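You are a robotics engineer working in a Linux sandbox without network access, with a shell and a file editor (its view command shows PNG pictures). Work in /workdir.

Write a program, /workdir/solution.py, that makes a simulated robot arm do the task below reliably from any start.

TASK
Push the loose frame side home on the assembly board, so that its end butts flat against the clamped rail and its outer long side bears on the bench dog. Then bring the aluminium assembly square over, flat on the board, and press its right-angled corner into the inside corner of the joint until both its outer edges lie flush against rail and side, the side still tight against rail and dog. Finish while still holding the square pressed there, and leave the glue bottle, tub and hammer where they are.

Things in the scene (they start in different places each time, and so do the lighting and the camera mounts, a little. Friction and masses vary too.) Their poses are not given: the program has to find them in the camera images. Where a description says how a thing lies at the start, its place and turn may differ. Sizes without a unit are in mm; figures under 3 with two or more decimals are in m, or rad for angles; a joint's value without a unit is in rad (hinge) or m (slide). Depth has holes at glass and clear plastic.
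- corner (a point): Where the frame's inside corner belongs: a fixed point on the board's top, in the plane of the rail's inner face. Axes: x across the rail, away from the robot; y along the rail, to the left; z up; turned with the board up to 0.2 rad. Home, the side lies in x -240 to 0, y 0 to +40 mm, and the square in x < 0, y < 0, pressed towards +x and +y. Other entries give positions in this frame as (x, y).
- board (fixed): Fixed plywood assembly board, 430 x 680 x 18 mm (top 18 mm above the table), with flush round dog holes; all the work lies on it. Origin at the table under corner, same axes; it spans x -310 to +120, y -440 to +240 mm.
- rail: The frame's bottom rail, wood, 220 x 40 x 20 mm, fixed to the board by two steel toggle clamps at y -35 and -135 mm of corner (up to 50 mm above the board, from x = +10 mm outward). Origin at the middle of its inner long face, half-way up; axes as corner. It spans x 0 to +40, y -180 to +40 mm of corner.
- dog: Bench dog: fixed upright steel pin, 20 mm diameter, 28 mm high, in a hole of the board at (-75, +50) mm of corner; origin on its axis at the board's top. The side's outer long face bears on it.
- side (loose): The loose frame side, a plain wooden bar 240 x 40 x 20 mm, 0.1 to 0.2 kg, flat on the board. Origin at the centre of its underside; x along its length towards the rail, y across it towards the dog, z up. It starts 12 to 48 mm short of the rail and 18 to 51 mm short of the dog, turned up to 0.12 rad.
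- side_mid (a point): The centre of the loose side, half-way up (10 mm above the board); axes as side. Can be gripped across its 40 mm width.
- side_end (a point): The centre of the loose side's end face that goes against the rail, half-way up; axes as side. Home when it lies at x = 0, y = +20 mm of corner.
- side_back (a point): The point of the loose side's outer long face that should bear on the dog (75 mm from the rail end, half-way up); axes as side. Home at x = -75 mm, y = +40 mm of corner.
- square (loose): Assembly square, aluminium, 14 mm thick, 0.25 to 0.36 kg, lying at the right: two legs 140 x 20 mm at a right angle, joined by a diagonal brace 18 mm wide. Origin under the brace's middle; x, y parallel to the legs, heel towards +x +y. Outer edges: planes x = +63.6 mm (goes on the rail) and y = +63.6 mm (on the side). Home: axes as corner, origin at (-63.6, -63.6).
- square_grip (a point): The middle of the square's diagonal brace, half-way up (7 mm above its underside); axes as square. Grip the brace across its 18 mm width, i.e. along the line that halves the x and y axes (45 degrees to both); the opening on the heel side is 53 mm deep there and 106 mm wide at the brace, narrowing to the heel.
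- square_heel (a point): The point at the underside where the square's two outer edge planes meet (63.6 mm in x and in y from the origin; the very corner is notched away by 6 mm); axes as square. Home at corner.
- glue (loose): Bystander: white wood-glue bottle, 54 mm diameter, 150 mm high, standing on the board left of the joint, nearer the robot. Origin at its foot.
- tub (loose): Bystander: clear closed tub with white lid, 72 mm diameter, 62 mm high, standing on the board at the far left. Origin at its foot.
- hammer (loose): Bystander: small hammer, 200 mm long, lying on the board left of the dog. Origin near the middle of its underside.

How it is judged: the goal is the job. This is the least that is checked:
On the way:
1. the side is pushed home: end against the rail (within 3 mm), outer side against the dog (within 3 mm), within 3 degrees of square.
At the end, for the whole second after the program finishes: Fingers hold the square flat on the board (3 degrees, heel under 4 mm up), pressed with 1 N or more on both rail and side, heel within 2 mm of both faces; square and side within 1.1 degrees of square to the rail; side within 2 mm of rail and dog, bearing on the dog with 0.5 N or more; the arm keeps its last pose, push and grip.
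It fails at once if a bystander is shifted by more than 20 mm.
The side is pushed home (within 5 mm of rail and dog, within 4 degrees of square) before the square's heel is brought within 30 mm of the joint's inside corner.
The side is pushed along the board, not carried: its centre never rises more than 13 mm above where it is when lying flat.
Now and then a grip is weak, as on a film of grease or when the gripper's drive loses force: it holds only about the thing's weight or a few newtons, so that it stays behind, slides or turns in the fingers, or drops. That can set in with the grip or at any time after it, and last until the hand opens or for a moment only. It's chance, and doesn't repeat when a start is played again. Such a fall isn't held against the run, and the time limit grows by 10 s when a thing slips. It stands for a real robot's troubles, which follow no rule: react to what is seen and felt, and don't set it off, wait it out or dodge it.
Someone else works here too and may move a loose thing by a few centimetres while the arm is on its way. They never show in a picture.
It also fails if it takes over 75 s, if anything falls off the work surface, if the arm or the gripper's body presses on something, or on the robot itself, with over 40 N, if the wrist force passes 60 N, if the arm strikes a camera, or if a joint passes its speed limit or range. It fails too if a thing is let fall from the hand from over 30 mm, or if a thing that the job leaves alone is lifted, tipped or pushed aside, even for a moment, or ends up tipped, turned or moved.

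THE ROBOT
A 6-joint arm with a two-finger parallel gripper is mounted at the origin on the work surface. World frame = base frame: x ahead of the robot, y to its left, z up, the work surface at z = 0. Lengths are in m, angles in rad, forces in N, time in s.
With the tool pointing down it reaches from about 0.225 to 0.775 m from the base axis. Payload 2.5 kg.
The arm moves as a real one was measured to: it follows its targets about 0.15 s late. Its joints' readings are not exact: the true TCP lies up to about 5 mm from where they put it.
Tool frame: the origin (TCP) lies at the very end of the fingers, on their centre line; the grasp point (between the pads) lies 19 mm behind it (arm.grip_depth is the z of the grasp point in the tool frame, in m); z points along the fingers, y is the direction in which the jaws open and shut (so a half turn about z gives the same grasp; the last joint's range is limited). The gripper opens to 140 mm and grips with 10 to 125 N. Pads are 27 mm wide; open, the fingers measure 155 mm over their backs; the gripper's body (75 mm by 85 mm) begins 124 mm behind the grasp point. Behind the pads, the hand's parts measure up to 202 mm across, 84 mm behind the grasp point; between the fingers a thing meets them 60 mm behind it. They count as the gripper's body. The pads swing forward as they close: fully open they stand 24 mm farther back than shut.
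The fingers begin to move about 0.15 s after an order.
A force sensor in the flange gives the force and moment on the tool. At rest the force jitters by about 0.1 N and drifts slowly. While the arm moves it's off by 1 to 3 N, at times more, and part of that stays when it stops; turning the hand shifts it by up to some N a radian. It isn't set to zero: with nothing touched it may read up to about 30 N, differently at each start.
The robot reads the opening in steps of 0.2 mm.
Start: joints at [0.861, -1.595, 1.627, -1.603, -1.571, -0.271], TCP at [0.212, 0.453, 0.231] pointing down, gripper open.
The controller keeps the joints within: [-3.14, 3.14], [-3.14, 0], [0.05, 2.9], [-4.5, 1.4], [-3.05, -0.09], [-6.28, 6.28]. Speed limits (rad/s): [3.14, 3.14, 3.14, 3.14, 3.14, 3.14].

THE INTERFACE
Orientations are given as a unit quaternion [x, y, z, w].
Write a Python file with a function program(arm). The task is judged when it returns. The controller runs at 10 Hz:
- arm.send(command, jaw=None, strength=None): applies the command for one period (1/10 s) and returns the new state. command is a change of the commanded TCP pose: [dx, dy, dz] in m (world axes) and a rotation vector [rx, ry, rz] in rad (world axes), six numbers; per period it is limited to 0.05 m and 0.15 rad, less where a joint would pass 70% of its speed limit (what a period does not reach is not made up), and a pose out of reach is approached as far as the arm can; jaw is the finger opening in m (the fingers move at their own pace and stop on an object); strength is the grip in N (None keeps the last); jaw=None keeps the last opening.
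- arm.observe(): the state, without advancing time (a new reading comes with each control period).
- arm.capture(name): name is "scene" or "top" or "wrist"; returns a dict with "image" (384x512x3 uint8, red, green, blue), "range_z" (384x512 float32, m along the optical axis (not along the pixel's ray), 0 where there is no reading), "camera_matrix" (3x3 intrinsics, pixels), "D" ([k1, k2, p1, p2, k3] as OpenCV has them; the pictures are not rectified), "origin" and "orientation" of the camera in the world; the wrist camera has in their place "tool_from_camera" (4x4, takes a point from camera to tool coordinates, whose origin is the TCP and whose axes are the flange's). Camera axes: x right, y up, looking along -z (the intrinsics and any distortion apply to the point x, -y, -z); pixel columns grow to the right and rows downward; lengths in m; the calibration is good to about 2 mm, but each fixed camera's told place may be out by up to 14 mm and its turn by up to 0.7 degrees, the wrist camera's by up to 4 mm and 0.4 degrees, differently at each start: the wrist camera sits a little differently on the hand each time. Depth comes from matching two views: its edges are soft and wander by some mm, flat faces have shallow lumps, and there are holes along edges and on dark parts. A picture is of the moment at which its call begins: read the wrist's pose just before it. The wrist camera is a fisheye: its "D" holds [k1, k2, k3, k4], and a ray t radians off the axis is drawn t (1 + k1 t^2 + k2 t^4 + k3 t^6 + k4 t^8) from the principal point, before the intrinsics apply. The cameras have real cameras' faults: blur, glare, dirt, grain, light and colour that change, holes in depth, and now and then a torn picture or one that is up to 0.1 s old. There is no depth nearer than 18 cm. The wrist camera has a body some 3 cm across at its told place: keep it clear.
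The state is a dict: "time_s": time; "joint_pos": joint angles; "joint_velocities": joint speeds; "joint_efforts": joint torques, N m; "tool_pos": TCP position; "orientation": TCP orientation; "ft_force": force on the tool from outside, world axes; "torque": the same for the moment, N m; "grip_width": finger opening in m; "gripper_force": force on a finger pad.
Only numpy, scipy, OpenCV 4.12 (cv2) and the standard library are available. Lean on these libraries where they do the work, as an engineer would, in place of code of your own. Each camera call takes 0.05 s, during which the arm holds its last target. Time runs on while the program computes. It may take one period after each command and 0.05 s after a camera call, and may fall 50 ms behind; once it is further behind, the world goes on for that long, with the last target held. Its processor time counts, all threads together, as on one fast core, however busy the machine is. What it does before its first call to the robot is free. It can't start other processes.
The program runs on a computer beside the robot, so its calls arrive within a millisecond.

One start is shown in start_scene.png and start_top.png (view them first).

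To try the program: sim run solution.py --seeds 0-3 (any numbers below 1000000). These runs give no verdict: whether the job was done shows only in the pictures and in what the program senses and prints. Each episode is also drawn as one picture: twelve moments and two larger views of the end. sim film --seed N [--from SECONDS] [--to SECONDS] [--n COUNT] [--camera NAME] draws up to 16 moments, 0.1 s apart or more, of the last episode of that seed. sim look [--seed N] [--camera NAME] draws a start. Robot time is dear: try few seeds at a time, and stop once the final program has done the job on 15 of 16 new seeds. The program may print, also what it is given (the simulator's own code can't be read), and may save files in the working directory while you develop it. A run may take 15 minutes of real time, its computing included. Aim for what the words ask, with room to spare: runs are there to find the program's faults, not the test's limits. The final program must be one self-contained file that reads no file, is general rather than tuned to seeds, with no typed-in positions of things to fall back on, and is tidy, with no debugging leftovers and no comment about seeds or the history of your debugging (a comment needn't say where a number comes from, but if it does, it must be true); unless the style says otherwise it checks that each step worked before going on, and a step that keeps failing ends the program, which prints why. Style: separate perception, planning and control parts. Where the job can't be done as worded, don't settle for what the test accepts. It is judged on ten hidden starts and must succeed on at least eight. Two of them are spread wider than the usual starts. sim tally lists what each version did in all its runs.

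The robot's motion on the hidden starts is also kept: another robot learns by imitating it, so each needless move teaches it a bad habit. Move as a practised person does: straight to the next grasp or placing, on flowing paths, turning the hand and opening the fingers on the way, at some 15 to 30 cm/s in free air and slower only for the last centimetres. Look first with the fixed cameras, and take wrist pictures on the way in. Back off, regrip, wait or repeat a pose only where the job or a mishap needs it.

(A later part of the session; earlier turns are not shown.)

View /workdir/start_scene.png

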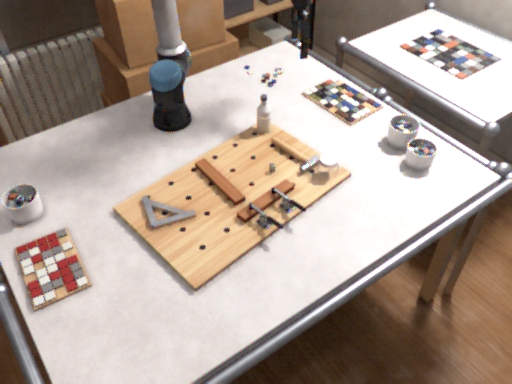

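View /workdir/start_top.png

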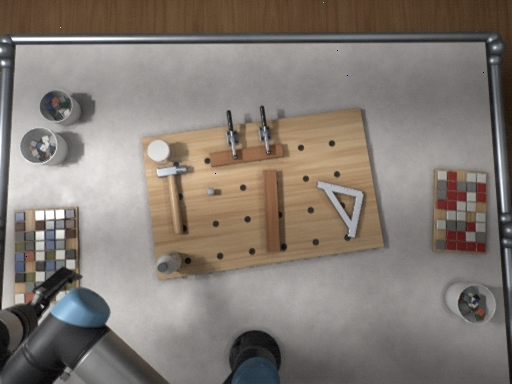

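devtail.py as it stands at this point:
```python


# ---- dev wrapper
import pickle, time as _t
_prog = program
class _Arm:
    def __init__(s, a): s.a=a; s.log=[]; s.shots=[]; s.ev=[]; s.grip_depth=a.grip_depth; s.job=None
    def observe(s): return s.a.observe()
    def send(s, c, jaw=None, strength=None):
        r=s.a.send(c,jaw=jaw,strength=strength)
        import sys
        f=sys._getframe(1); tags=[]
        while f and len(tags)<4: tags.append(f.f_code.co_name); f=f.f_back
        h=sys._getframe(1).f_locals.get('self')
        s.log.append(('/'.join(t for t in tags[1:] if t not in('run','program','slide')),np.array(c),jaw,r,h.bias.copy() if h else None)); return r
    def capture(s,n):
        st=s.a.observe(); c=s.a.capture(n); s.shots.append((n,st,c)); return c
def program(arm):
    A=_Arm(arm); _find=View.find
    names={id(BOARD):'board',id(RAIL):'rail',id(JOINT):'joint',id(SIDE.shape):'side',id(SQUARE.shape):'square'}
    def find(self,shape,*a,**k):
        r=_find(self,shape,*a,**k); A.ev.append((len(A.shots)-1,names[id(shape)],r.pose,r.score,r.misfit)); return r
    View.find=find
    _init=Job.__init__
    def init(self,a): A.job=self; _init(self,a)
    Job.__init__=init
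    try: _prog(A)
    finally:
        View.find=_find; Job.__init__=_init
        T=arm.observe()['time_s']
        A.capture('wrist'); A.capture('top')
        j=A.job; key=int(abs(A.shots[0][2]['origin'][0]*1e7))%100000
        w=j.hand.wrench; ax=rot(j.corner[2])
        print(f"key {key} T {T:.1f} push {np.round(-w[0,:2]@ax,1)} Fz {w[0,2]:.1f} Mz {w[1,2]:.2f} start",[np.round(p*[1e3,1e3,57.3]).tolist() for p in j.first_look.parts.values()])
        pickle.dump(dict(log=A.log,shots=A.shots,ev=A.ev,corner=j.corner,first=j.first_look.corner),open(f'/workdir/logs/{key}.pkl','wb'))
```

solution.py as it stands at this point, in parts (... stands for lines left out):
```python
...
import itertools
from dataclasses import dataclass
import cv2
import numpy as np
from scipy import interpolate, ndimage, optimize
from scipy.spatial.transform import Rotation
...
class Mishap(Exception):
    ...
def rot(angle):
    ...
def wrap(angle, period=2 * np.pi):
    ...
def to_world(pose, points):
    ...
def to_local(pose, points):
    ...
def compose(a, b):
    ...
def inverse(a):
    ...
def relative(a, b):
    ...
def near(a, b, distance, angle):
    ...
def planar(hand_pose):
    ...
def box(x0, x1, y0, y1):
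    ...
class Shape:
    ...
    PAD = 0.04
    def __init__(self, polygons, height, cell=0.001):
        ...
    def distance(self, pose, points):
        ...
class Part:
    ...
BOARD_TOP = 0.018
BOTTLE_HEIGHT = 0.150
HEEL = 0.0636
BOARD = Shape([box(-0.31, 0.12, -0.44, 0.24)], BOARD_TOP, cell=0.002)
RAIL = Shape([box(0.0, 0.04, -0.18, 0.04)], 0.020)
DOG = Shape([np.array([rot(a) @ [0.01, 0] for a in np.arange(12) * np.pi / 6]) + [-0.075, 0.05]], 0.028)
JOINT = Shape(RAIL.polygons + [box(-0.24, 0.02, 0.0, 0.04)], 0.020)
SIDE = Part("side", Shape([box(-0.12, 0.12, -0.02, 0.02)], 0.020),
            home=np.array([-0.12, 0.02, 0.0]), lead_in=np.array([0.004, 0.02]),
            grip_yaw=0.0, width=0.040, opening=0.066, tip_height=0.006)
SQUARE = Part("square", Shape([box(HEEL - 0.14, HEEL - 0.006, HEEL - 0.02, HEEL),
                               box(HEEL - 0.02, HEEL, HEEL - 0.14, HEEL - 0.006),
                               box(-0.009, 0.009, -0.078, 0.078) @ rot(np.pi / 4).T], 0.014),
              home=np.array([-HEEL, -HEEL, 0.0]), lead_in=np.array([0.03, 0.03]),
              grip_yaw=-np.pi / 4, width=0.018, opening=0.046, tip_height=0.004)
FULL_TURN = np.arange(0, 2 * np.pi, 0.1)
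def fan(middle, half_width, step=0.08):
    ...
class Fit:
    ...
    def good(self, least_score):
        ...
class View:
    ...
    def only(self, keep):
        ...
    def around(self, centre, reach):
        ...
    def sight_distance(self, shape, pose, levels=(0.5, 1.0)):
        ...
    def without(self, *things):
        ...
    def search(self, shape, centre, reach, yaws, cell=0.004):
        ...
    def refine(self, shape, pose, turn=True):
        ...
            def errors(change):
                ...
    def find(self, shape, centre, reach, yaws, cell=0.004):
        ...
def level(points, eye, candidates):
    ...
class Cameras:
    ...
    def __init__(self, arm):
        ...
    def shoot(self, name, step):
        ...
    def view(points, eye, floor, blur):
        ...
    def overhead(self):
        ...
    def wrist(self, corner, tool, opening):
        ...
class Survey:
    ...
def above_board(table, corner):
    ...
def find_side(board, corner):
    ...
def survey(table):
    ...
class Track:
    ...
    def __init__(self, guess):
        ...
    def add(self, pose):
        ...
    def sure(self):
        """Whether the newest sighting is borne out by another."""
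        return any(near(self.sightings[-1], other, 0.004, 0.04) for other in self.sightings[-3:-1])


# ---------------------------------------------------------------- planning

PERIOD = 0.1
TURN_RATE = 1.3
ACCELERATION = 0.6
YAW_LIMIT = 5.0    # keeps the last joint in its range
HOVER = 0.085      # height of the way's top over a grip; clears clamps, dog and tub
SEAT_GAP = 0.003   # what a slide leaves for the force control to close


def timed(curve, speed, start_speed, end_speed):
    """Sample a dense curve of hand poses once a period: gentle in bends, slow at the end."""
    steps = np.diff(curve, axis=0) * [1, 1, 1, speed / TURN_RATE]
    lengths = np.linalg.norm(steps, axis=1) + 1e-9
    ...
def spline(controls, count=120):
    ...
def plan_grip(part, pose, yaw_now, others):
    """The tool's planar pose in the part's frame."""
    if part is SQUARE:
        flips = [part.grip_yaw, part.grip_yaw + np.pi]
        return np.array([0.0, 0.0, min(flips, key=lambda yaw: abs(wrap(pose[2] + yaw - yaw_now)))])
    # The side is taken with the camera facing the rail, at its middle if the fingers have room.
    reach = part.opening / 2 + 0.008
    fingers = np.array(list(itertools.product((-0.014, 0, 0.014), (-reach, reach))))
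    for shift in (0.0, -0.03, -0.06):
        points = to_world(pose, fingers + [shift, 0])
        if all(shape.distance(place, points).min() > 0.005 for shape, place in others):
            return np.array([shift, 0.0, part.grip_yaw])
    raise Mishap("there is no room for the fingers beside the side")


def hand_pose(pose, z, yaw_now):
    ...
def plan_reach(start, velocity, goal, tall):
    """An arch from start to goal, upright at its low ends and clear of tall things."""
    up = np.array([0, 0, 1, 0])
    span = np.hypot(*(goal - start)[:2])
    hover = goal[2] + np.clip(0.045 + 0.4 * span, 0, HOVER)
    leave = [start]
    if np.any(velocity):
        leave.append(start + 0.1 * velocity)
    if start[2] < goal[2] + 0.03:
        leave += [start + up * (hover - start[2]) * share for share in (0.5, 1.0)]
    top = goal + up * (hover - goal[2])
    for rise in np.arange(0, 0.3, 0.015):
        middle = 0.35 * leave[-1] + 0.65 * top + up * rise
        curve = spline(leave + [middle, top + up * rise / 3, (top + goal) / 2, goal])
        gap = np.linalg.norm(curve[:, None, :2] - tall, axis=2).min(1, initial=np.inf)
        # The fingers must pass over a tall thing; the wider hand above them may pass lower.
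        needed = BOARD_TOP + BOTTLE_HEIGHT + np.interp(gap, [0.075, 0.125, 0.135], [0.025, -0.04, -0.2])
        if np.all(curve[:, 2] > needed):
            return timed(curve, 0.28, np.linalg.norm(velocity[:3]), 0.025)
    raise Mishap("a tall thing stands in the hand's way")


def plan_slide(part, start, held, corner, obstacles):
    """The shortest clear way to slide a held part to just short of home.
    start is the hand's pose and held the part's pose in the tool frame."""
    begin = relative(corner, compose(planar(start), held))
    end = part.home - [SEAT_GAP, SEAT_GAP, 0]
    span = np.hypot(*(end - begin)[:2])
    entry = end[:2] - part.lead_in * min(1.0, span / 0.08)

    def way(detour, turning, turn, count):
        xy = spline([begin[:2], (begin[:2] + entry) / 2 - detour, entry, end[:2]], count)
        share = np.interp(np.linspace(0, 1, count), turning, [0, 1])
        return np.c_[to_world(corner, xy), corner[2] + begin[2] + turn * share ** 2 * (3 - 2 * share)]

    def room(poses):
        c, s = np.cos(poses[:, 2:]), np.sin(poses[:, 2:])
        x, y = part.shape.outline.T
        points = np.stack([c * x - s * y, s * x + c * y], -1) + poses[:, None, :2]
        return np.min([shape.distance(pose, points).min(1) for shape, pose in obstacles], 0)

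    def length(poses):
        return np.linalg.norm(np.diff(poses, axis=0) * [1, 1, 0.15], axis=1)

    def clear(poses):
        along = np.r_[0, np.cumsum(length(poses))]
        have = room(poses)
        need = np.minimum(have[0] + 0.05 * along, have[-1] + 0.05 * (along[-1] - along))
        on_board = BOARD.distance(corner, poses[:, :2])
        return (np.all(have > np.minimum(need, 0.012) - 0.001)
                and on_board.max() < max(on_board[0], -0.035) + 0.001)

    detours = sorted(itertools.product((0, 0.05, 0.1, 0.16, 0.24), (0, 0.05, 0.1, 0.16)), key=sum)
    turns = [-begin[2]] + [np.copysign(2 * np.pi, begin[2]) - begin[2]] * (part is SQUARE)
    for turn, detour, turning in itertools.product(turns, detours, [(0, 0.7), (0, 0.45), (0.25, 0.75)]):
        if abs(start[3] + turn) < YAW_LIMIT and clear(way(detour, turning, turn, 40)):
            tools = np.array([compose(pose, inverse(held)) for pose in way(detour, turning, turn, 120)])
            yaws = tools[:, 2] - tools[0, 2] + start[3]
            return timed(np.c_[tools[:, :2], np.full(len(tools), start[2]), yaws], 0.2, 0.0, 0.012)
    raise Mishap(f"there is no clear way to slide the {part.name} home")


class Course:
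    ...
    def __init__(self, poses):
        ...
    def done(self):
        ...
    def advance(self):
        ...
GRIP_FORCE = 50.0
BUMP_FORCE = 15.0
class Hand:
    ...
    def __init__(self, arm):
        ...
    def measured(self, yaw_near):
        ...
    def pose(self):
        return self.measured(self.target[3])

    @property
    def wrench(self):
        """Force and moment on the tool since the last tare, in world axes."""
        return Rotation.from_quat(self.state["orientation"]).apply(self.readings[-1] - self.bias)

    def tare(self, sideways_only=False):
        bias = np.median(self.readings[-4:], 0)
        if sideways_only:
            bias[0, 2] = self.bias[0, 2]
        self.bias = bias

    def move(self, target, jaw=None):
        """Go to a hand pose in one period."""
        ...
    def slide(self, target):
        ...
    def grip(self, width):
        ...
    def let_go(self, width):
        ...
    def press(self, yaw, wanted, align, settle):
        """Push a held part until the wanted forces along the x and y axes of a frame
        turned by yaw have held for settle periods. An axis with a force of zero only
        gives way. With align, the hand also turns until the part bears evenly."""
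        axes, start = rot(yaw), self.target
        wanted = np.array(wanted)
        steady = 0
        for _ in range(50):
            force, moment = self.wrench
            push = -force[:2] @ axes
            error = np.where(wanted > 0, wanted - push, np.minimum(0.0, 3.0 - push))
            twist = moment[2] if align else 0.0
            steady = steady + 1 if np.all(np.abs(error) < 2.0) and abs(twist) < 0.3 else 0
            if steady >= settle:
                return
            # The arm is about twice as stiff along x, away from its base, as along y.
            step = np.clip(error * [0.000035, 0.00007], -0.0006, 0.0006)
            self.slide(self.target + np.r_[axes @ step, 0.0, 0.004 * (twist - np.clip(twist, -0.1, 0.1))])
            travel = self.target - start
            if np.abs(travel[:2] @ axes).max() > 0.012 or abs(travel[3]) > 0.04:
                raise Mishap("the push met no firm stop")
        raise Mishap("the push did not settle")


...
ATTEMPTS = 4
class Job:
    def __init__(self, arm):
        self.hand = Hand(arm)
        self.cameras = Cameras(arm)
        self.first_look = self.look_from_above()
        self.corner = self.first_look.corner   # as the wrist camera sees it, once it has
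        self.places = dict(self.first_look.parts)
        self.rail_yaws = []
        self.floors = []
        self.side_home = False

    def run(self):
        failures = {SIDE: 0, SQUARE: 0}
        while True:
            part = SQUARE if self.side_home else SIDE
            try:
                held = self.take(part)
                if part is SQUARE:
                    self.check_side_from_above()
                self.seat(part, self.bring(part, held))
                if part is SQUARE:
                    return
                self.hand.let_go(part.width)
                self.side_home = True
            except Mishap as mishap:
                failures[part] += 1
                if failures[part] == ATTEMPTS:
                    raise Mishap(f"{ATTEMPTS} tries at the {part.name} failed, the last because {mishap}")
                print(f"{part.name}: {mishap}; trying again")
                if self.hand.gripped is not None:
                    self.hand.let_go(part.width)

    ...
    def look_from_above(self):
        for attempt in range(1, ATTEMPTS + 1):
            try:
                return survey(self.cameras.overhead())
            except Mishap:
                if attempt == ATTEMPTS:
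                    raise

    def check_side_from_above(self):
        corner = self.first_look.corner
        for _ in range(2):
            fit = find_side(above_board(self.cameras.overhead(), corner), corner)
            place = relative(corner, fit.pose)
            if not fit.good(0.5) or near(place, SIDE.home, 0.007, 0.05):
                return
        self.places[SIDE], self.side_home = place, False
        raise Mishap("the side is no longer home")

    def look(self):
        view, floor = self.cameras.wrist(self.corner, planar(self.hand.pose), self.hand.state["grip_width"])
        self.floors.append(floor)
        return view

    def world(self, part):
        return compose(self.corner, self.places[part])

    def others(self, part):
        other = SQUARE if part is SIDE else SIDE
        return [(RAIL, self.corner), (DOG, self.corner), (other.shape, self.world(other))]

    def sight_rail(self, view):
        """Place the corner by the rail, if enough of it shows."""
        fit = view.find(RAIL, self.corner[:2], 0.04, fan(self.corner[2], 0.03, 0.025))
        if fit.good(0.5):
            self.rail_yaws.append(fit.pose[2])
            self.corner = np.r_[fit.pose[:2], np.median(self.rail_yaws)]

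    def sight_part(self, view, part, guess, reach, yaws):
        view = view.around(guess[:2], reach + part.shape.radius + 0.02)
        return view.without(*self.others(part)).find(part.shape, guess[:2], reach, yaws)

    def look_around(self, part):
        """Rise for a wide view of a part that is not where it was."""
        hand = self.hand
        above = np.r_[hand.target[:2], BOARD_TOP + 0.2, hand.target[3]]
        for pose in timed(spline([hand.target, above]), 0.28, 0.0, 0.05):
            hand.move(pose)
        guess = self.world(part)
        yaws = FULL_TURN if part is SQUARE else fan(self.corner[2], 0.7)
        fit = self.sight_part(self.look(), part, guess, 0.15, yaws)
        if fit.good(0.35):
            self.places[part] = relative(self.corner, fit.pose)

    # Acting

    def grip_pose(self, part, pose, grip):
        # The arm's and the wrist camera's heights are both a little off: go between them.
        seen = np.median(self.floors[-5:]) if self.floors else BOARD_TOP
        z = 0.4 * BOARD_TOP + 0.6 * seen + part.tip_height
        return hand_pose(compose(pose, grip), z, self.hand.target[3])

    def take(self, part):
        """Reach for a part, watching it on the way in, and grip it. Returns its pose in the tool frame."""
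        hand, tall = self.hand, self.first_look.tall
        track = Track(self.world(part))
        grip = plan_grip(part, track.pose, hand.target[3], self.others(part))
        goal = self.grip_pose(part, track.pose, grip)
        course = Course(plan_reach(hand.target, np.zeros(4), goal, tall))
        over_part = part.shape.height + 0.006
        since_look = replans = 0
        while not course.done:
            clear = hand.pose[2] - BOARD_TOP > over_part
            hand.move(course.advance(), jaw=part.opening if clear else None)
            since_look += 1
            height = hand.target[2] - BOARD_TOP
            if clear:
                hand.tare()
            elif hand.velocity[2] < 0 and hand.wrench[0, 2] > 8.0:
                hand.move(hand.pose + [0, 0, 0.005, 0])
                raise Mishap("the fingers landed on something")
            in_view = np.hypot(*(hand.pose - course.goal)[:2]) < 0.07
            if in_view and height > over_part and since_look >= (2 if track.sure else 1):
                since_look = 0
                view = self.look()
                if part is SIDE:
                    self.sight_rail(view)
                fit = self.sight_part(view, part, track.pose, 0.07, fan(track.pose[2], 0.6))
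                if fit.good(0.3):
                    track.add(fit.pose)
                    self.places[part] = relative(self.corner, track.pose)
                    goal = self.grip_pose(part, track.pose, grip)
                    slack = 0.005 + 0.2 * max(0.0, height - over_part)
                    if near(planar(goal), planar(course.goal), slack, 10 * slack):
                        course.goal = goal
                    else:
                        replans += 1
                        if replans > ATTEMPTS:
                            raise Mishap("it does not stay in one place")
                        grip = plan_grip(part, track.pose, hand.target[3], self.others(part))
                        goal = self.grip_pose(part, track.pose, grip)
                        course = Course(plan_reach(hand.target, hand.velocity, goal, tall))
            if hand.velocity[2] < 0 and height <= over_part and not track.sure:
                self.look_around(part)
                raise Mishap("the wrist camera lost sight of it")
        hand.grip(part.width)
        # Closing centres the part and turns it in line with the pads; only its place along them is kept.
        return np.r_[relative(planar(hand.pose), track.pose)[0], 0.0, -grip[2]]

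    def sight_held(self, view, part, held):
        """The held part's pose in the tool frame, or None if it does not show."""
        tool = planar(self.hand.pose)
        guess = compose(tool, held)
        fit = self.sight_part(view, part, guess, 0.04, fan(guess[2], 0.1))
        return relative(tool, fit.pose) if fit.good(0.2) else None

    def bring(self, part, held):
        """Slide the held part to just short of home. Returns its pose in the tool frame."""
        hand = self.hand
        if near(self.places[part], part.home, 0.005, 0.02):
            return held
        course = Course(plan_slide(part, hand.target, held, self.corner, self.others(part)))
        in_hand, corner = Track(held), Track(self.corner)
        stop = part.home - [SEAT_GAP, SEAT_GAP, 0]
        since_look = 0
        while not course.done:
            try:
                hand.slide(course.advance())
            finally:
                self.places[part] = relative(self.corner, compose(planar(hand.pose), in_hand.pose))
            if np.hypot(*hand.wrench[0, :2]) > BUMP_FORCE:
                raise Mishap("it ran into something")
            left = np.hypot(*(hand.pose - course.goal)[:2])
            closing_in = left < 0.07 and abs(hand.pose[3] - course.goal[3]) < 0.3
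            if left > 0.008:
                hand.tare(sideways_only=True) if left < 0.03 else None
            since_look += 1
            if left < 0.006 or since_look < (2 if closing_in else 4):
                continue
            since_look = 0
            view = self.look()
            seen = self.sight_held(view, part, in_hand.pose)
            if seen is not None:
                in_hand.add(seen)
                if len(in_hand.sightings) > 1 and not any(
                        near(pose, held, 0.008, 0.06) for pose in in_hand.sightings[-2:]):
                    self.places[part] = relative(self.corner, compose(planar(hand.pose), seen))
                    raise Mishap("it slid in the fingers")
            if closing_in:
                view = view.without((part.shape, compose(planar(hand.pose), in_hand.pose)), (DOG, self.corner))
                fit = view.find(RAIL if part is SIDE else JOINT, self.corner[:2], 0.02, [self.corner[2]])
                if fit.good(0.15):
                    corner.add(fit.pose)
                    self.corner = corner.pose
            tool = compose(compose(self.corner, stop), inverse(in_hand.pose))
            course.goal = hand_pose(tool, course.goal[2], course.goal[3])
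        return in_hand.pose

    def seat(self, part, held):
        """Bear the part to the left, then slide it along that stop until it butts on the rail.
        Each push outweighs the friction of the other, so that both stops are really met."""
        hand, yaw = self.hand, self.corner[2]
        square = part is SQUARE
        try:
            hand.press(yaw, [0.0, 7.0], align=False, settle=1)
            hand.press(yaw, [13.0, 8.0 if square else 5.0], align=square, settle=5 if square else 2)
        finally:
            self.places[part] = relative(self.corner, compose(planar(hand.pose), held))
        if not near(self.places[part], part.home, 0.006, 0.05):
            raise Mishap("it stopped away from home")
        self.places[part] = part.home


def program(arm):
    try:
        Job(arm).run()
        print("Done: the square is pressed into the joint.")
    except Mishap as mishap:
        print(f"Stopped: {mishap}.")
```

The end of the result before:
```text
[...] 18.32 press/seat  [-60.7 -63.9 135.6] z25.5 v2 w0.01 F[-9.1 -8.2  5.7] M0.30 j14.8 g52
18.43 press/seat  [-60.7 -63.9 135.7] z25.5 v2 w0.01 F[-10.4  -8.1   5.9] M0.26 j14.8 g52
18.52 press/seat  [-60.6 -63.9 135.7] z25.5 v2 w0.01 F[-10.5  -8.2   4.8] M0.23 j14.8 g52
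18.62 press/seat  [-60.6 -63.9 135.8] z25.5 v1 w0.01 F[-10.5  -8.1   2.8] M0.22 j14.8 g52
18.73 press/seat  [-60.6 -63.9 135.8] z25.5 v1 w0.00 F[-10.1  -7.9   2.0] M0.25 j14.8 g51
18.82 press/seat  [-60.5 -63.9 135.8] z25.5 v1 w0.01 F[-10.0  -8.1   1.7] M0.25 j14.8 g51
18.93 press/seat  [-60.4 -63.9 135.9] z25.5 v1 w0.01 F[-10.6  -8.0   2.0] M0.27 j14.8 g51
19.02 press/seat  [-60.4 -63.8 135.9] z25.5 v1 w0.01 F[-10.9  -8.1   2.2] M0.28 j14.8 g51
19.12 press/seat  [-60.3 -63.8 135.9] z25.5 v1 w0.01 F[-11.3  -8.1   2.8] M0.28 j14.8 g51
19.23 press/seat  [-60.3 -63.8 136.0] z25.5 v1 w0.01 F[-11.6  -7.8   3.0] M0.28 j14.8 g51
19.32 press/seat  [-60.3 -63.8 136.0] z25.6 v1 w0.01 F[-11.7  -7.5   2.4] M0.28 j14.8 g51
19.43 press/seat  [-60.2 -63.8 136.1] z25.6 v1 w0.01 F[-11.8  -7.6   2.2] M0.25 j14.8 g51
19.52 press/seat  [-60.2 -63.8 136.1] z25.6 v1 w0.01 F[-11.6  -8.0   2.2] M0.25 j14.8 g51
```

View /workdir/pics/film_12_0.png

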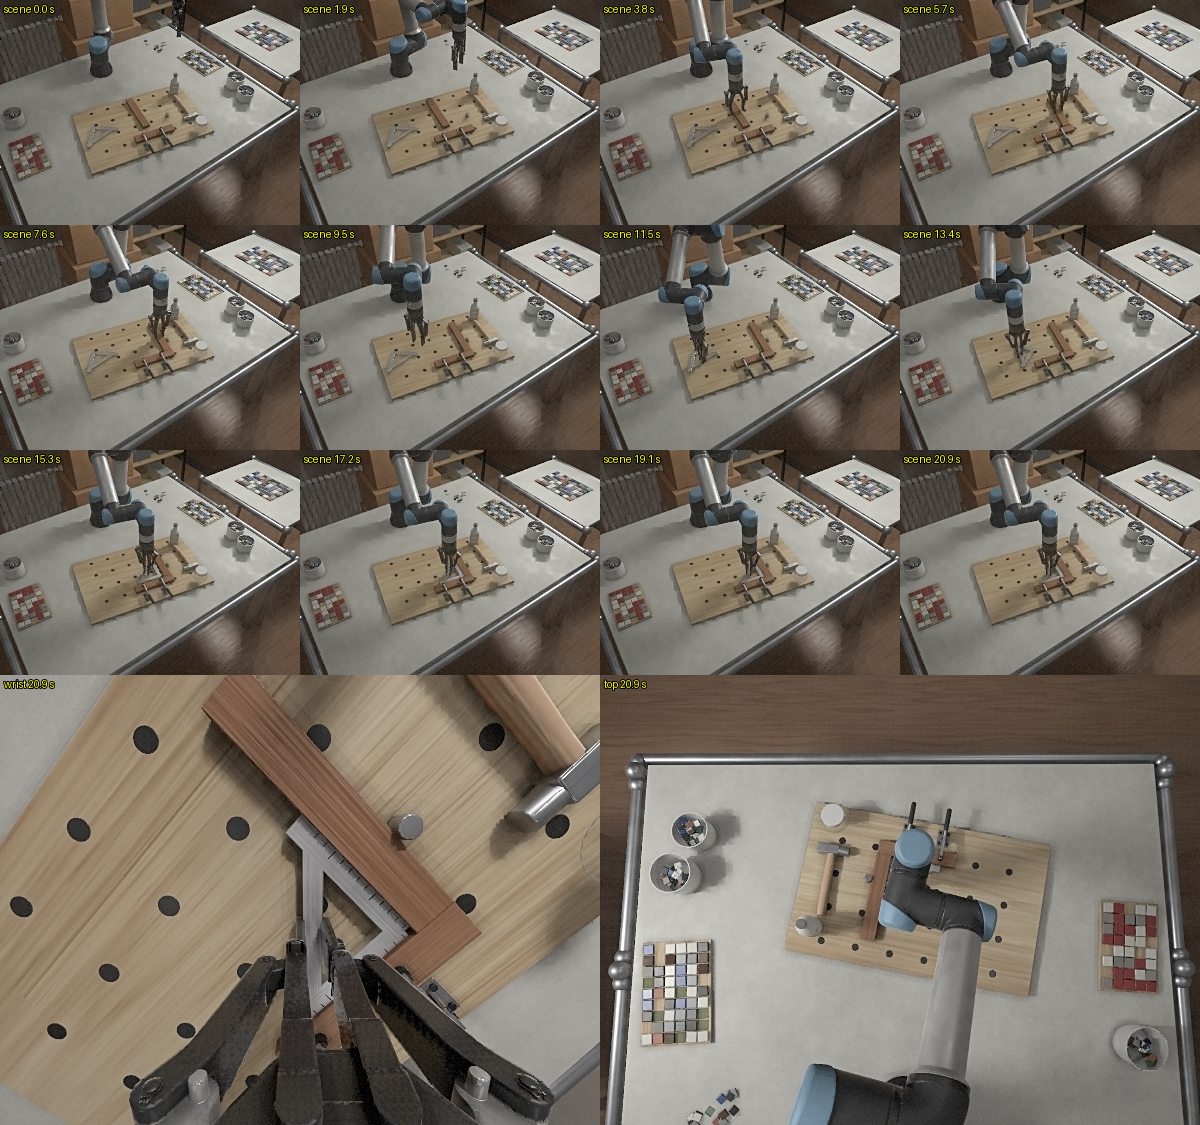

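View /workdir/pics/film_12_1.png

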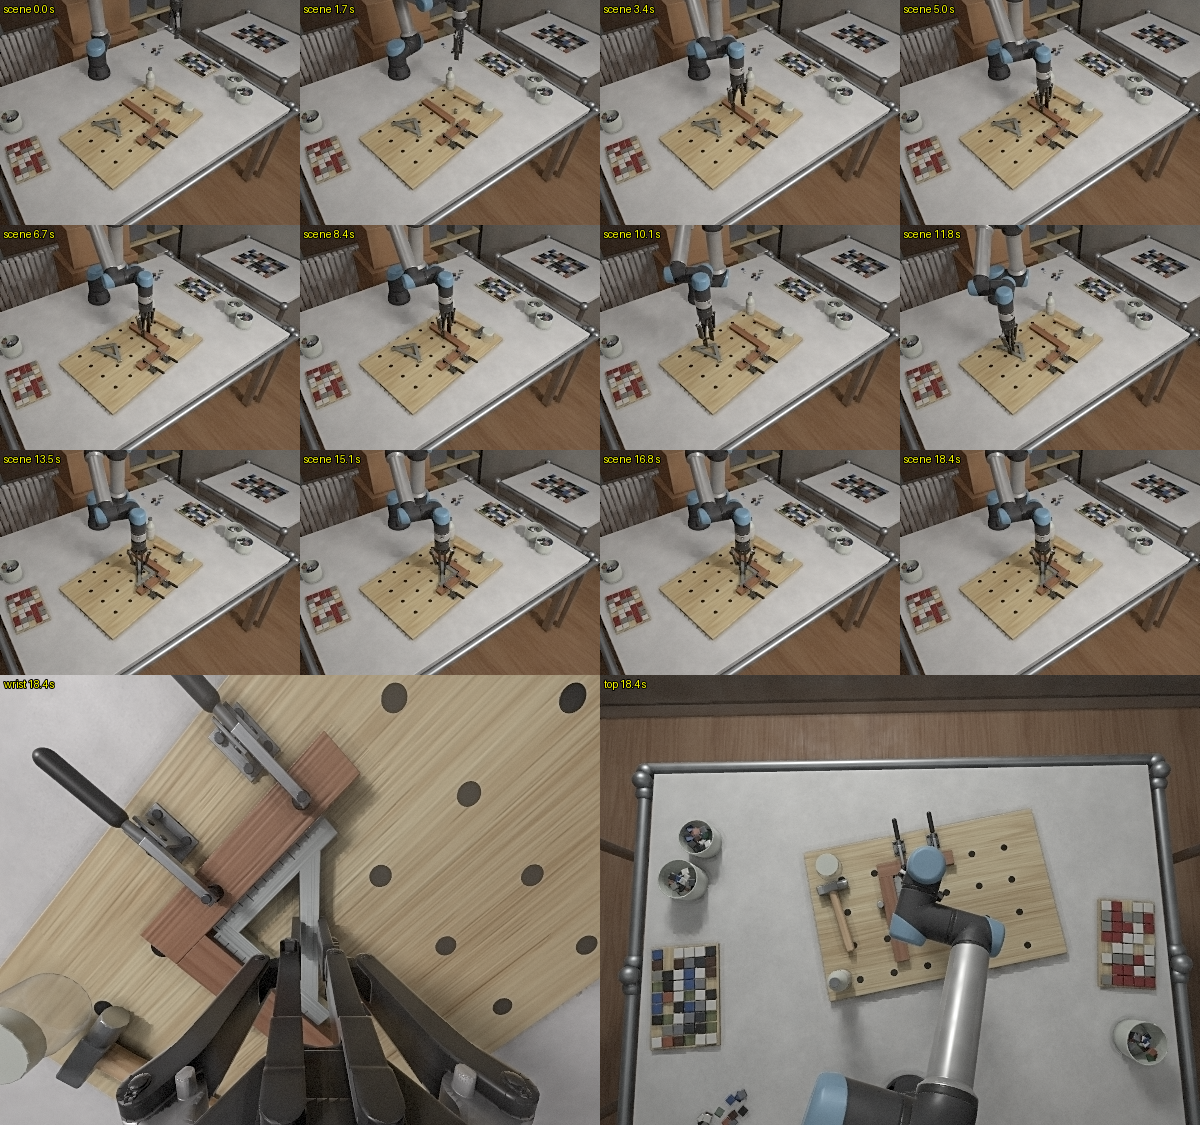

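```bash
cd /workdir; cat > t3.py <<'E'
from solution import *
import pickle,sys
d=pickle.load(open('logs/69244.pkl','rb'))
ims=[]
for T in (5.67,15.12):
    n,s,c=min([x for x in d['shots'] if x[0]=='wrist'],key=lambda x:abs(x[1]['time_s']-T))
    class A:
        def observe(_):return s
        def capture(_,n):return c
    P,valid,eye=Cameras(A()).shoot('wrist',1)
    P,fl=level(P,eye,valid.ravel()&(BOARD.distance(d['corner'],P[:,:2])<-.005))
    h=P[:,2].reshape(valid.shape)
    col=cv2.applyColorMap(np.uint8(np.clip((h+.005)/.03,0,1)*255),cv2.COLORMAP_TURBO);col[~valid]=0
    im=c['image'][...,::-1]
    e=cv2.Canny(cv2.GaussianBlur(im,(3,3),0),25,50)>0
    col[e]=255
    sl=np.s_[0:260,150:480]
    ims.append(cv2.resize(np.hstack([im[sl],col[sl]]),None,fx=3,fy=3,interpolation=0))
cv2.imwrite('m.png',np.vstack(ims))
E
python3 t3.py
```

View /workdir/m.png

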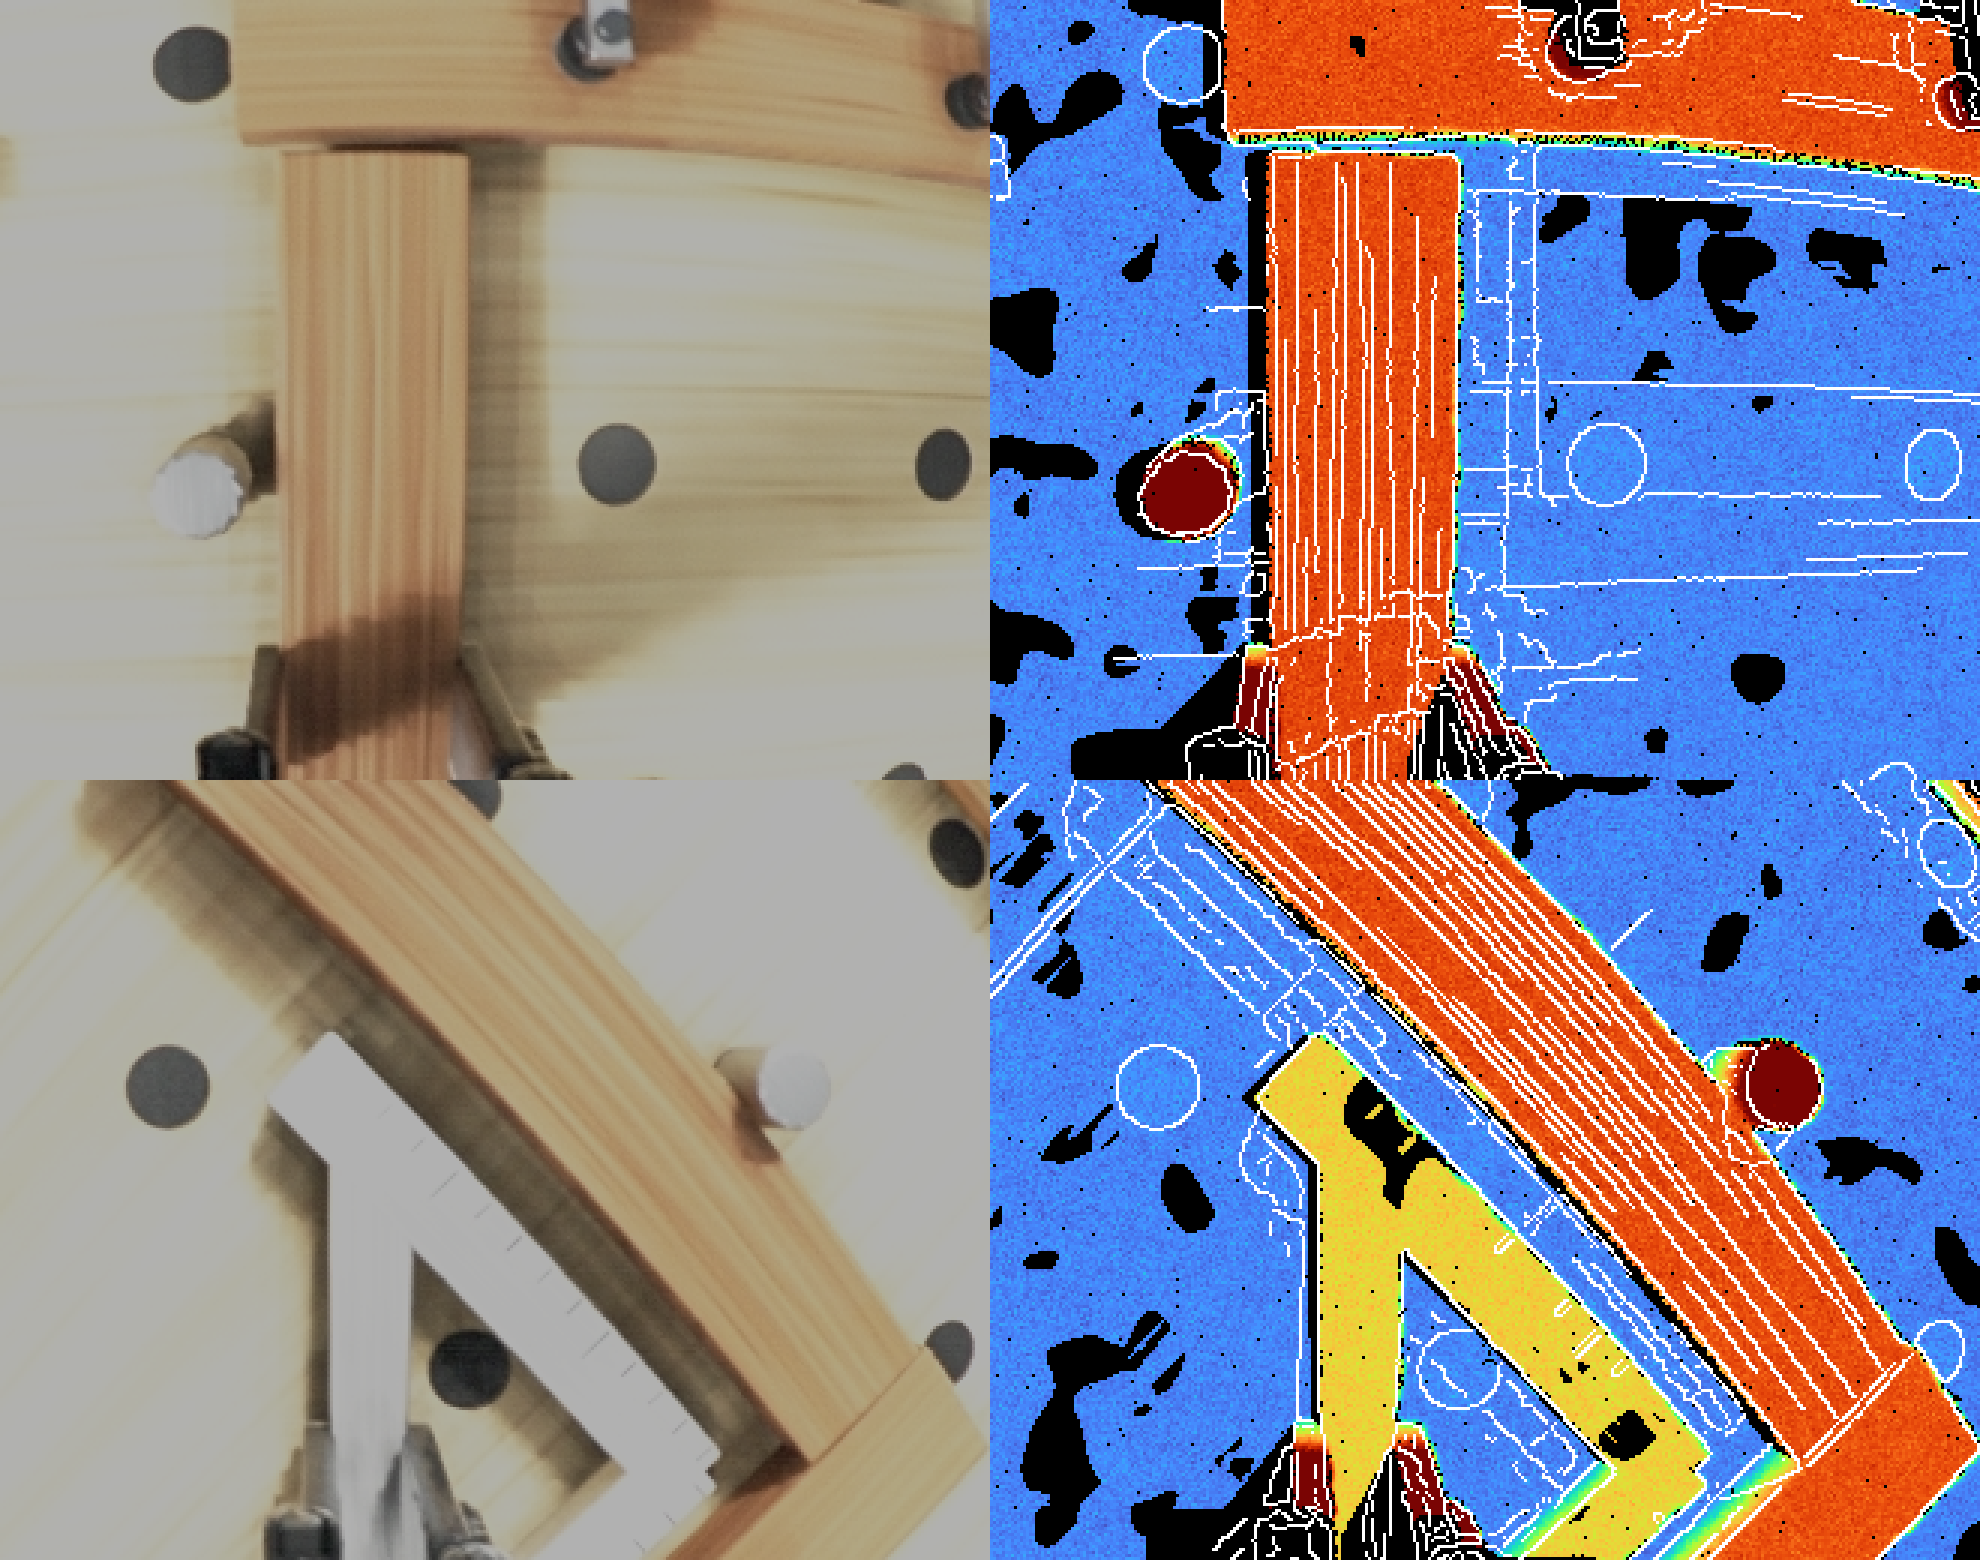

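```bash
cd /workdir; python3 - <<'E'
s=open('solution.py').read()
def rep(a,b):
    global s
    assert s.count(a)==1,a
    s=s.replace(a,b)
rep("""            twist = moment[2] if align else 0.0
""","""            bearing = np.all(push > 0.6 * wanted)
            twist = moment[2] if align and bearing else 0.0
""")
rep("[0.000035, 0.00007]","[0.000045, 0.00007]")
rep("is about twice as stiff along x","is stiffer along x")
rep("""    def tare(self, sideways_only=False):
""","""    def tare(self, sideways_only=False):
        \"\"\"Zero the force sensor, whose offset changes as the hand moves and turns.\"\"\"
""")
i=s.index("    def check_side_from_above"); j=s.index("def program(arm)")
s=s[:i]+'''    def check_side_from_above(self):
        """Object if two pictures running show the side away from home."""
        corner = self.first_look.corner
        for _ in range(2):
            fit = find_side(above_board(self.cameras.overhead(), corner), corner)
            place = relative(corner, fit.pose)
            if not fit.good(0.5) or near(place, SIDE.home, 0.007, 0.05):
                return
        self.places[SIDE], self.side_home = place, False
        raise Mishap("the side is no longer home")

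    def look(self):
        view, floor = self.cameras.wrist(self.corner, planar(self.hand.pose), self.hand.state["grip_width"])
        self.floors.append(floor)
        return view

    def world(self, part):
        return compose(self.corner, self.places[part])

    def others(self, part):
        other = SQUARE if part is SIDE else SIDE
        return [(RAIL, self.corner), (DOG, self.corner), (other.shape, self.world(other))]

    def sight_rail(self, view):
        """Place and turn the corner frame by the rail, if enough of it shows."""
        fit = view.find(RAIL, self.corner[:2], 0.04, fan(self.corner[2], 0.03, 0.025))
        if fit.good(0.25):
            self.rail_yaws.append(fit.pose[2])
            self.corner = np.r_[fit.pose[:2], np.median(self.rail_yaws)]

    def sight_part(self, view, part, guess, reach, yaws):
        view = view.around(guess[:2], reach + part.shape.radius + 0.02)
        return view.without(*self.others(part)).find(part.shape, guess[:2], reach, yaws)

    def sight_held(self, view, part):
        """Add a sighting of the held part, in the tool frame, if it shows."""
        tool = planar(self.hand.pose)
        guess = compose(tool, self.held.pose)
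        fit = self.sight_part(view, part, guess, 0.04, fan(guess[2], 0.1))
        if fit.good(0.2):
            self.held.add(relative(tool, fit.pose))

    def held_pose(self):
        return compose(planar(self.hand.pose), self.held.pose)

    def look_around(self, part):
        """Rise for a wide view of a part that is not where it was."""
        hand = self.hand
        above = np.r_[hand.target[:2], BOARD_TOP + 0.2, hand.target[3]]
        for pose in timed(spline([hand.target, above]), REACH_SPEED, 0.0, 0.05):
            hand.move(pose)
        yaws = FULL_TURN if part is SQUARE else fan(self.corner[2], 0.7)
        fit = self.sight_part(self.look(), part, self.world(part), 0.15, yaws)
        if fit.good(0.35):
            self.places[part] = relative(self.corner, fit.pose)

    # Acting

    def grip_pose(self, part, grip):
        # The arm's and the wrist camera's heights are both a little off: go between them.
        seen = np.median(self.floors[-5:]) if self.floors else BOARD_TOP
        z = 0.4 * BOARD_TOP + 0.6 * seen + part.tip_height
        return hand_pose(compose(self.world(part), grip), z, self.hand.target[3])

    def take(self, part):
        """Reach for a part and grip it, with a fresh path whenever it is seen to have moved."""
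        hand = self.hand
        track = Track(self.world(part))
        velocity = np.zeros(4)
        for _ in range(ATTEMPTS):
            grip = plan_grip(part, track.pose, hand.target[3], self.others(part))
            path = plan_reach(hand.target, velocity, self.grip_pose(part, grip), self.first_look.tall)
            if self.reach(part, grip, Course(path), track):
                hand.grip(part.width)
                # Closing centres the part and turns it in line with the pads.
                self.held = Track([relative(planar(hand.pose), track.pose)[0], 0.0, -grip[2]])
                return
            velocity = hand.velocity * (hand.target[2] > BOARD_TOP + 0.06)
        raise Mishap("it does not stay in one place")

    def reach(self, part, grip, course, track):
        """Follow a course to a part, steering by the wrist camera.
        Returns False if the part lies too far off for steering."""
        hand = self.hand
        clear_z = BOARD_TOP + part.shape.height + 0.006
        since_look = 0
        while not course.done:
            hand.move(course.advance(), jaw=part.opening if hand.pose[2] > clear_z else None)
            since_look += 1
            if hand.pose[2] > clear_z:
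                hand.tare()
            elif hand.velocity[2] < 0 and hand.wrench[0, 2] > 8.0:
                hand.move(hand.pose + [0, 0, 0.005, 0])
                raise Mishap("the fingers landed on something")
            in_view = hand.pose[2] > clear_z + 0.005 and np.hypot(*(hand.pose - course.goal)[:2]) < 0.07
            if in_view and since_look >= (2 if track.sure else 1):
                since_look = 0
                view = self.look()
                if part is SIDE:
                    self.sight_rail(view)
                fit = self.sight_part(view, part, track.pose, 0.07, fan(track.pose[2], 0.6))
                if fit.good(0.3):
                    track.add(fit.pose)
                    self.places[part] = relative(self.corner, track.pose)
                    goal = self.grip_pose(part, grip)
                    slack = 0.005 + 0.2 * max(0.0, hand.target[2] - clear_z)
                    if not near(planar(goal), planar(course.goal), slack, 10 * slack):
                        return False
                    course.goal = goal
            if hand.velocity[2] < 0 and hand.target[2] < clear_z and not track.sure:
                if not track.sightings:
                    self.look_around(part)
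                raise Mishap("the wrist camera cannot tell where it lies")
        return True

    def bring(self, part):
        """Slide the held part to just short of home, watching it and the corner in the same pictures."""
        hand = self.hand
        if near(self.places[part], part.home, 0.005, 0.02):
            return
        gripped_at = self.held.pose
        course = Course(plan_slide(part, hand.target, gripped_at, self.corner, self.others(part)))
        corner = Track(self.corner)
        since_look = 0
        while not course.done:
            hand.slide(course.advance())
            since_look += 1
            if np.hypot(*hand.wrench[0, :2]) > BUMP_FORCE:
                raise Mishap("it ran into something")
            left = np.hypot(*(hand.pose - course.goal)[:2])
            closing_in = left < 0.07 and abs(hand.pose[3] - course.goal[3]) < 0.3
            if 0.01 < left < 0.04:
                hand.tare(sideways_only=True)
            if left < 0.006 or since_look < (2 if closing_in else 4):
                continue
            since_look = 0
            view = self.look()
            self.sight_held(view, part)
            recent = self.held.sightings[-2:]
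            if len(recent) == 2 and not any(near(pose, gripped_at, 0.008, 0.06) for pose in recent):
                raise Mishap("it slid in the fingers")
            if closing_in:
                view = view.without((part.shape, self.held_pose()), (DOG, self.corner))
                fit = view.find(RAIL if part is SIDE else JOINT, self.corner[:2], 0.03, [self.corner[2]])
                if fit.good(0.15):
                    corner.add(fit.pose)
                    self.corner = corner.pose
            tool = compose(compose(self.corner, part.home - SEAT_GAP), inverse(self.held.pose))
            course.goal = hand_pose(tool, course.goal[2], course.goal[3])

    def seat(self, part):
        """Bear the part to the left, then slide it along that stop until it butts on the rail.
        The second push outweighs the friction of the first, so that both stops are really met."""
        hand, yaw = self.hand, self.corner[2]
        hand.press(yaw, [0.0, 7.0], align=False, settle=1)
        if part is SIDE:
            hand.press(yaw, [13.0, 5.0], align=False, settle=1)
        else:
            hand.press(yaw, [13.0, 8.0], align=True, settle=4)
        for _ in range(2):
            self.held = Track(self.held.pose)
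            self.sight_held(self.look(), part)
            if near(relative(self.corner, self.held_pose()), part.home, 0.006, 0.04):
                return
        raise Mishap("it stopped away from home")

    def let_go(self, part):
        if self.held is not None:
            self.places[part] = relative(self.corner, self.held_pose())
        self.hand.let_go(part.width)
        self.held = None


'''+s[j:]
rep('''                held = self.take(part)
                if part is SQUARE:
                    self.check_side_from_above()
                self.seat(part, self.bring(part, held))
                if part is SQUARE:
                    return
                self.hand.let_go(part.width)
                self.side_home = True
''','''                self.take(part)
                if part is SQUARE:
                    self.check_side_from_above()
                self.bring(part)
                self.seat(part)
                if part is SQUARE:
                    return
                self.let_go(part)
                self.places[SIDE], self.side_home = SIDE.home, True
''')
rep("""                    self.hand.let_go(part.width)
""","""                    self.let_go(part)
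""")
rep("""        self.places = dict(self.first_look.parts)
""","""        self.places = dict(self.first_look.parts)
        self.held = None                       # track of the gripped part, in the tool frame
""")
rep("SEAT_GAP = 0.003   # what a slide leaves for the force control to close","SEAT_GAP = np.array([0.003, 0.003, 0.0])  # what a slide leaves for the force control to close")
rep("part.home - [SEAT_GAP, SEAT_GAP, 0]","part.home - SEAT_GAP")
rep("TURN_RATE = 1.3\n","REACH_SPEED = 0.28\nSLIDE_SPEED = 0.2\nTURN_RATE = 1.3\n")
rep("timed(curve, 0.28,","timed(curve, REACH_SPEED,")
rep("yaws], 0.2, 0.0","yaws], SLIDE_SPEED, 0.0")
open('solution.py','w').write(s)
E
cat > t4.py <<'E'
from solution import *
import time
rng=np.random.default_rng(1);c=np.array([.65,.03,.1]);bad=0;n=0;T=[];N=[]
obs=[(RAIL,c),(DOG,c),(SIDE.shape,compose(c,SIDE.home))]
for k in range(1500):
    p=np.array([rng.uniform(-.26,.06),rng.uniform(-.39,-.06),rng.uniform(-np.pi,np.pi)]);w=compose(c,p)
    o=to_world(w,SQUARE.shape.outline)
    if min(s.distance(q,o).min() for s,q in obs)<.002:continue
    g=plan_grip(SQUARE,w,c[2],[]);n+=1;t=time.time()
    try:N.append(len(plan_slide(SQUARE,hand_pose(compose(w,g),.022,c[2]),inverse(g),c,obs)))
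    except Mishap:bad+=1;print('sq',np.round(p*[1e3,1e3,57.3]))
    T.append(time.time()-t)
print(n,bad,np.percentile(T,[50,90,99]),np.percentile(N,[5,50,90,99]))
bad=n=0
for k in range(1500):
    p=np.array([rng.uniform(-.22,-.1),rng.uniform(-.2,.02),rng.uniform(-.35,.35)]);w=compose(c,p)
    obs=[(RAIL,c),(DOG,c),(SQUARE.shape,compose(c,np.array([rng.uniform(-.2,0),rng.uniform(-.34,-.2),rng.uniform(-3,3)])))]
    o=to_world(w,SIDE.shape.outline)
    if min(s.distance(q,o).min() for s,q in obs)<.001 or SIDE.shape.distance(w,to_world(obs[2][1],SQUARE.shape.outline)).min()<.001:continue
    n+=1
    try:
        g=plan_grip(SIDE,w,c[2],obs);plan_slide(SIDE,hand_pose(compose(w,g),.022,c[2]),inverse(g),c,obs)
    except Mishap as m:bad+=1;print('side',np.round(p*[1e3,1e3,57.3]),m)
print(n,bad)
E
OMP_NUM_THREADS=1 python3 t4.py | tail -70
```

```text
sq [  49. -257.  -74.]
sq [  32. -220.  -71.]
sq [  25. -252.  -85.]
sq [  54. -187. -104.]
sq [ -23. -220. -117.]
sq [  59. -211.  -50.]
sq [  18. -239.  -94.]
1127 7 [0.00259638 0.01565185 0.0370979 ] [18. 28. 38. 42.]
side [-176. -124.   10.] there is no room for the fingers beside the side
side [-161. -166.  -15.] there is no room for the fingers beside the side
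side [-133. -189.    0.] there is no room for the fingers beside the side
side [-165.   19.   18.] there is no clear way to slide the side home
side [-123. -146.   18.] there is no room for the fingers beside the side
1041 5
```

```bash
cd /workdir; python3 - <<'E'
s=open('solution.py').read()
def rep(a,b):
    global s
    assert s.count(a)==1,a
    s=s.replace(a,b)
rep("(0.0, -0.03, -0.06):","(0.0, -0.03, -0.06, 0.08, -0.09):")
rep("itertools.product((0, 0.05, 0.1, 0.16, 0.24), (0, 0.05, 0.1, 0.16))","itertools.product((0, 0.05, 0.1, 0.16, 0.24, 0.32), repeat=2)")
rep("[(0, 0.7), (0, 0.45), (0.25, 0.75)]):","turnings):")
rep("""    turns = [-begin[2]]""","""    turnings = [(0, 0.7), (0, 0.45), (0.25, 0.75), (0, 0.2)]  # the stretch of the way on which it turns
    turns = [-begin[2]]""")
open('solution.py','w').write(s)
d=open('devtail.py').read()
d=d.replace("        pickle.dump(","""        for nm in('side','square'):
            e=[(A.shots[i][0],p) for i,n,p,sc,m in A.ev if n==nm]
        print('   yaw top->wrist %.2f'%(57.3*(j.corner[2]-j.first_look.corner[2])),'rail sightings',len(j.rail_yaws),'tool-rail yaw %.2f'%(57.3*wrap(j.hand.pose[3]+np.pi/4-j.corner[2],np.pi)),'final',np.round(relative(j.corner,j.held_pose())*[1e3,1e3,57.3],1) if j.held else None,'floor %.1f z %.1f'%(1e3*np.median(j.floors),1e3*j.hand.pose[2]))
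        pickle.dump(""")
open('devtail.py','w').write(d)
E
OMP_NUM_THREADS=1 python3 t4.py | tail -20;  cat solution.py devtail.py > dev.py; sim run dev.py --seeds 2-7
```

```text
sq [  59. -211.  -50.]
1127 1 [0.0025475  0.01866302 0.05368193] [18. 28. 38. 43.]
side [-165.   19.   18.] there is no clear way to slide the side home
1041 1
seed 2: ran (19.05 s, 0.3 s of it while the program computed)
  peaks (forces smoothed over 0.04 s; joint_speed as a share of its limit): {'wrist_N': 18.19, 'joint_speed': 0.39}
  printed:
    Done: the square is pressed into the joint.
    key 79667 T 17.6 push [12.6  8.1] Fz 2.5 Mz 0.01 start [[-170.0, -18.0, -6.0], [-24.0, -340.0, 104.0]]
       yaw top->wrist 0.56 rail sightings 3 tool-rail yaw 0.41 final [-63.4 -65.1   0.5] floor 20.1 z 23.6
seed 3: ran (17.82 s, 0.28 s of it while the program computed)
  peaks (forces smoothed over 0.04 s; joint_speed as a share of its limit): {'wrist_N': 17.28, 'joint_speed': 0.18}
  printed:
    Done: the square is pressed into the joint.
    key 656 T 16.4 push [13.1  8.1] Fz 3.1 Mz 0.07 start [[-158.0, -39.0, -4.0], [-178.0, -316.0, -1.0]]
       yaw top->wrist 0.76 rail sightings 4 tool-rail yaw 0.02 final [-63.3 -65.1   0.5] floor 22.3 z 25.5
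seed 4: ran (19.17 s, 0.27 s of it while the program computed)
  peaks (forces smoothed over 0.04 s; joint_speed as a share of its limit): {'wrist_N': 17.79, 'joint_speed': 0.38}
  printed:
    Done: the square is pressed into the joint.
    key 22208 T 17.8 push [13.   7.9] Fz 3.0 Mz 0.06 start [[-165.0, -66.0, -5.0], [-53.0, -236.0, -157.0]]
       yaw top->wrist 1.55 rail sightings 1 tool-rail yaw -0.18 final [-64.  -63.8  -0. ] floor 17.8 z 22.8
seed 5: ran (22.17 s, 0.28 s of it while the program computed)
  peaks (forces smoothed over 0.04 s; joint_speed as a share of its limit): {'wrist_N': 17.3, 'joint_speed': 0.39}
  printed:
    square: it ran into something; trying again
    Done: the square is pressed into the joint.
    key 36314 T 20.8 push [12.9  8.3] Fz 2.8 Mz 0.05 start [[-172.0, -90.0, -6.0], [-10.0, -287.0, -161.0]]
       yaw top->wrist 1.04 rail sightings 2 tool-rail yaw 0.24 final [-63.4 -63.8   0. ] floor 19.8 z 23.8
seed 6: ran (20.89 s, 0.24 s of it while the program computed)
  peaks (forces smoothed over 0.04 s; joint_speed as a share of its limit): {'wrist_N': 17.51, 'joint_speed': 0.42}
  printed:
    square: it ran into something; trying again
    Done: the square is pressed into the joint.
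    key 72605 T 19.5 push [11.3  8.5] Fz 2.3 Mz 0.19 start [[-165.0, -58.0, -3.0], [-201.0, -219.0, 138.0]]
       yaw top->wrist 0.27 rail sightings 3 tool-rail yaw -0.02 final [-64.  -65.1   0. ] floor 23.8 z 26.2
seed 7: ran (17.61 s, 0.26 s of it while the program computed)
  peaks (forces smoothed over 0.04 s; joint_speed as a share of its limit): {'wrist_N': 17.21, 'joint_speed': 0.33}
  printed:
    Done: the square is pressed into the joint.
    key 43092 T 16.2 push [12.9  8. ] Fz 2.0 Mz 0.19 start [[-174.0, -129.0, 4.0], [-45.0, -283.0, 37.0]]
       yaw top->wrist 0.00 rail sightings 0 tool-rail yaw 0.35 final [-63.6 -65.8   1. ] floor 21.6 z 24.8
seed 2 drawn, picture: /workdir/pics/film_18_2.png
seed 3 drawn, picture: /workdir/pics/film_18_3.png
seed 4 drawn, picture: /workdir/pics/film_18_4.png
seed 5 drawn, picture: /workdir/pics/film_18_5.png
seed 6 drawn, picture: /workdir/pics/film_18_6.png
seed 7 drawn, picture: /workdir/pics/film_18_7.png
6 run
```

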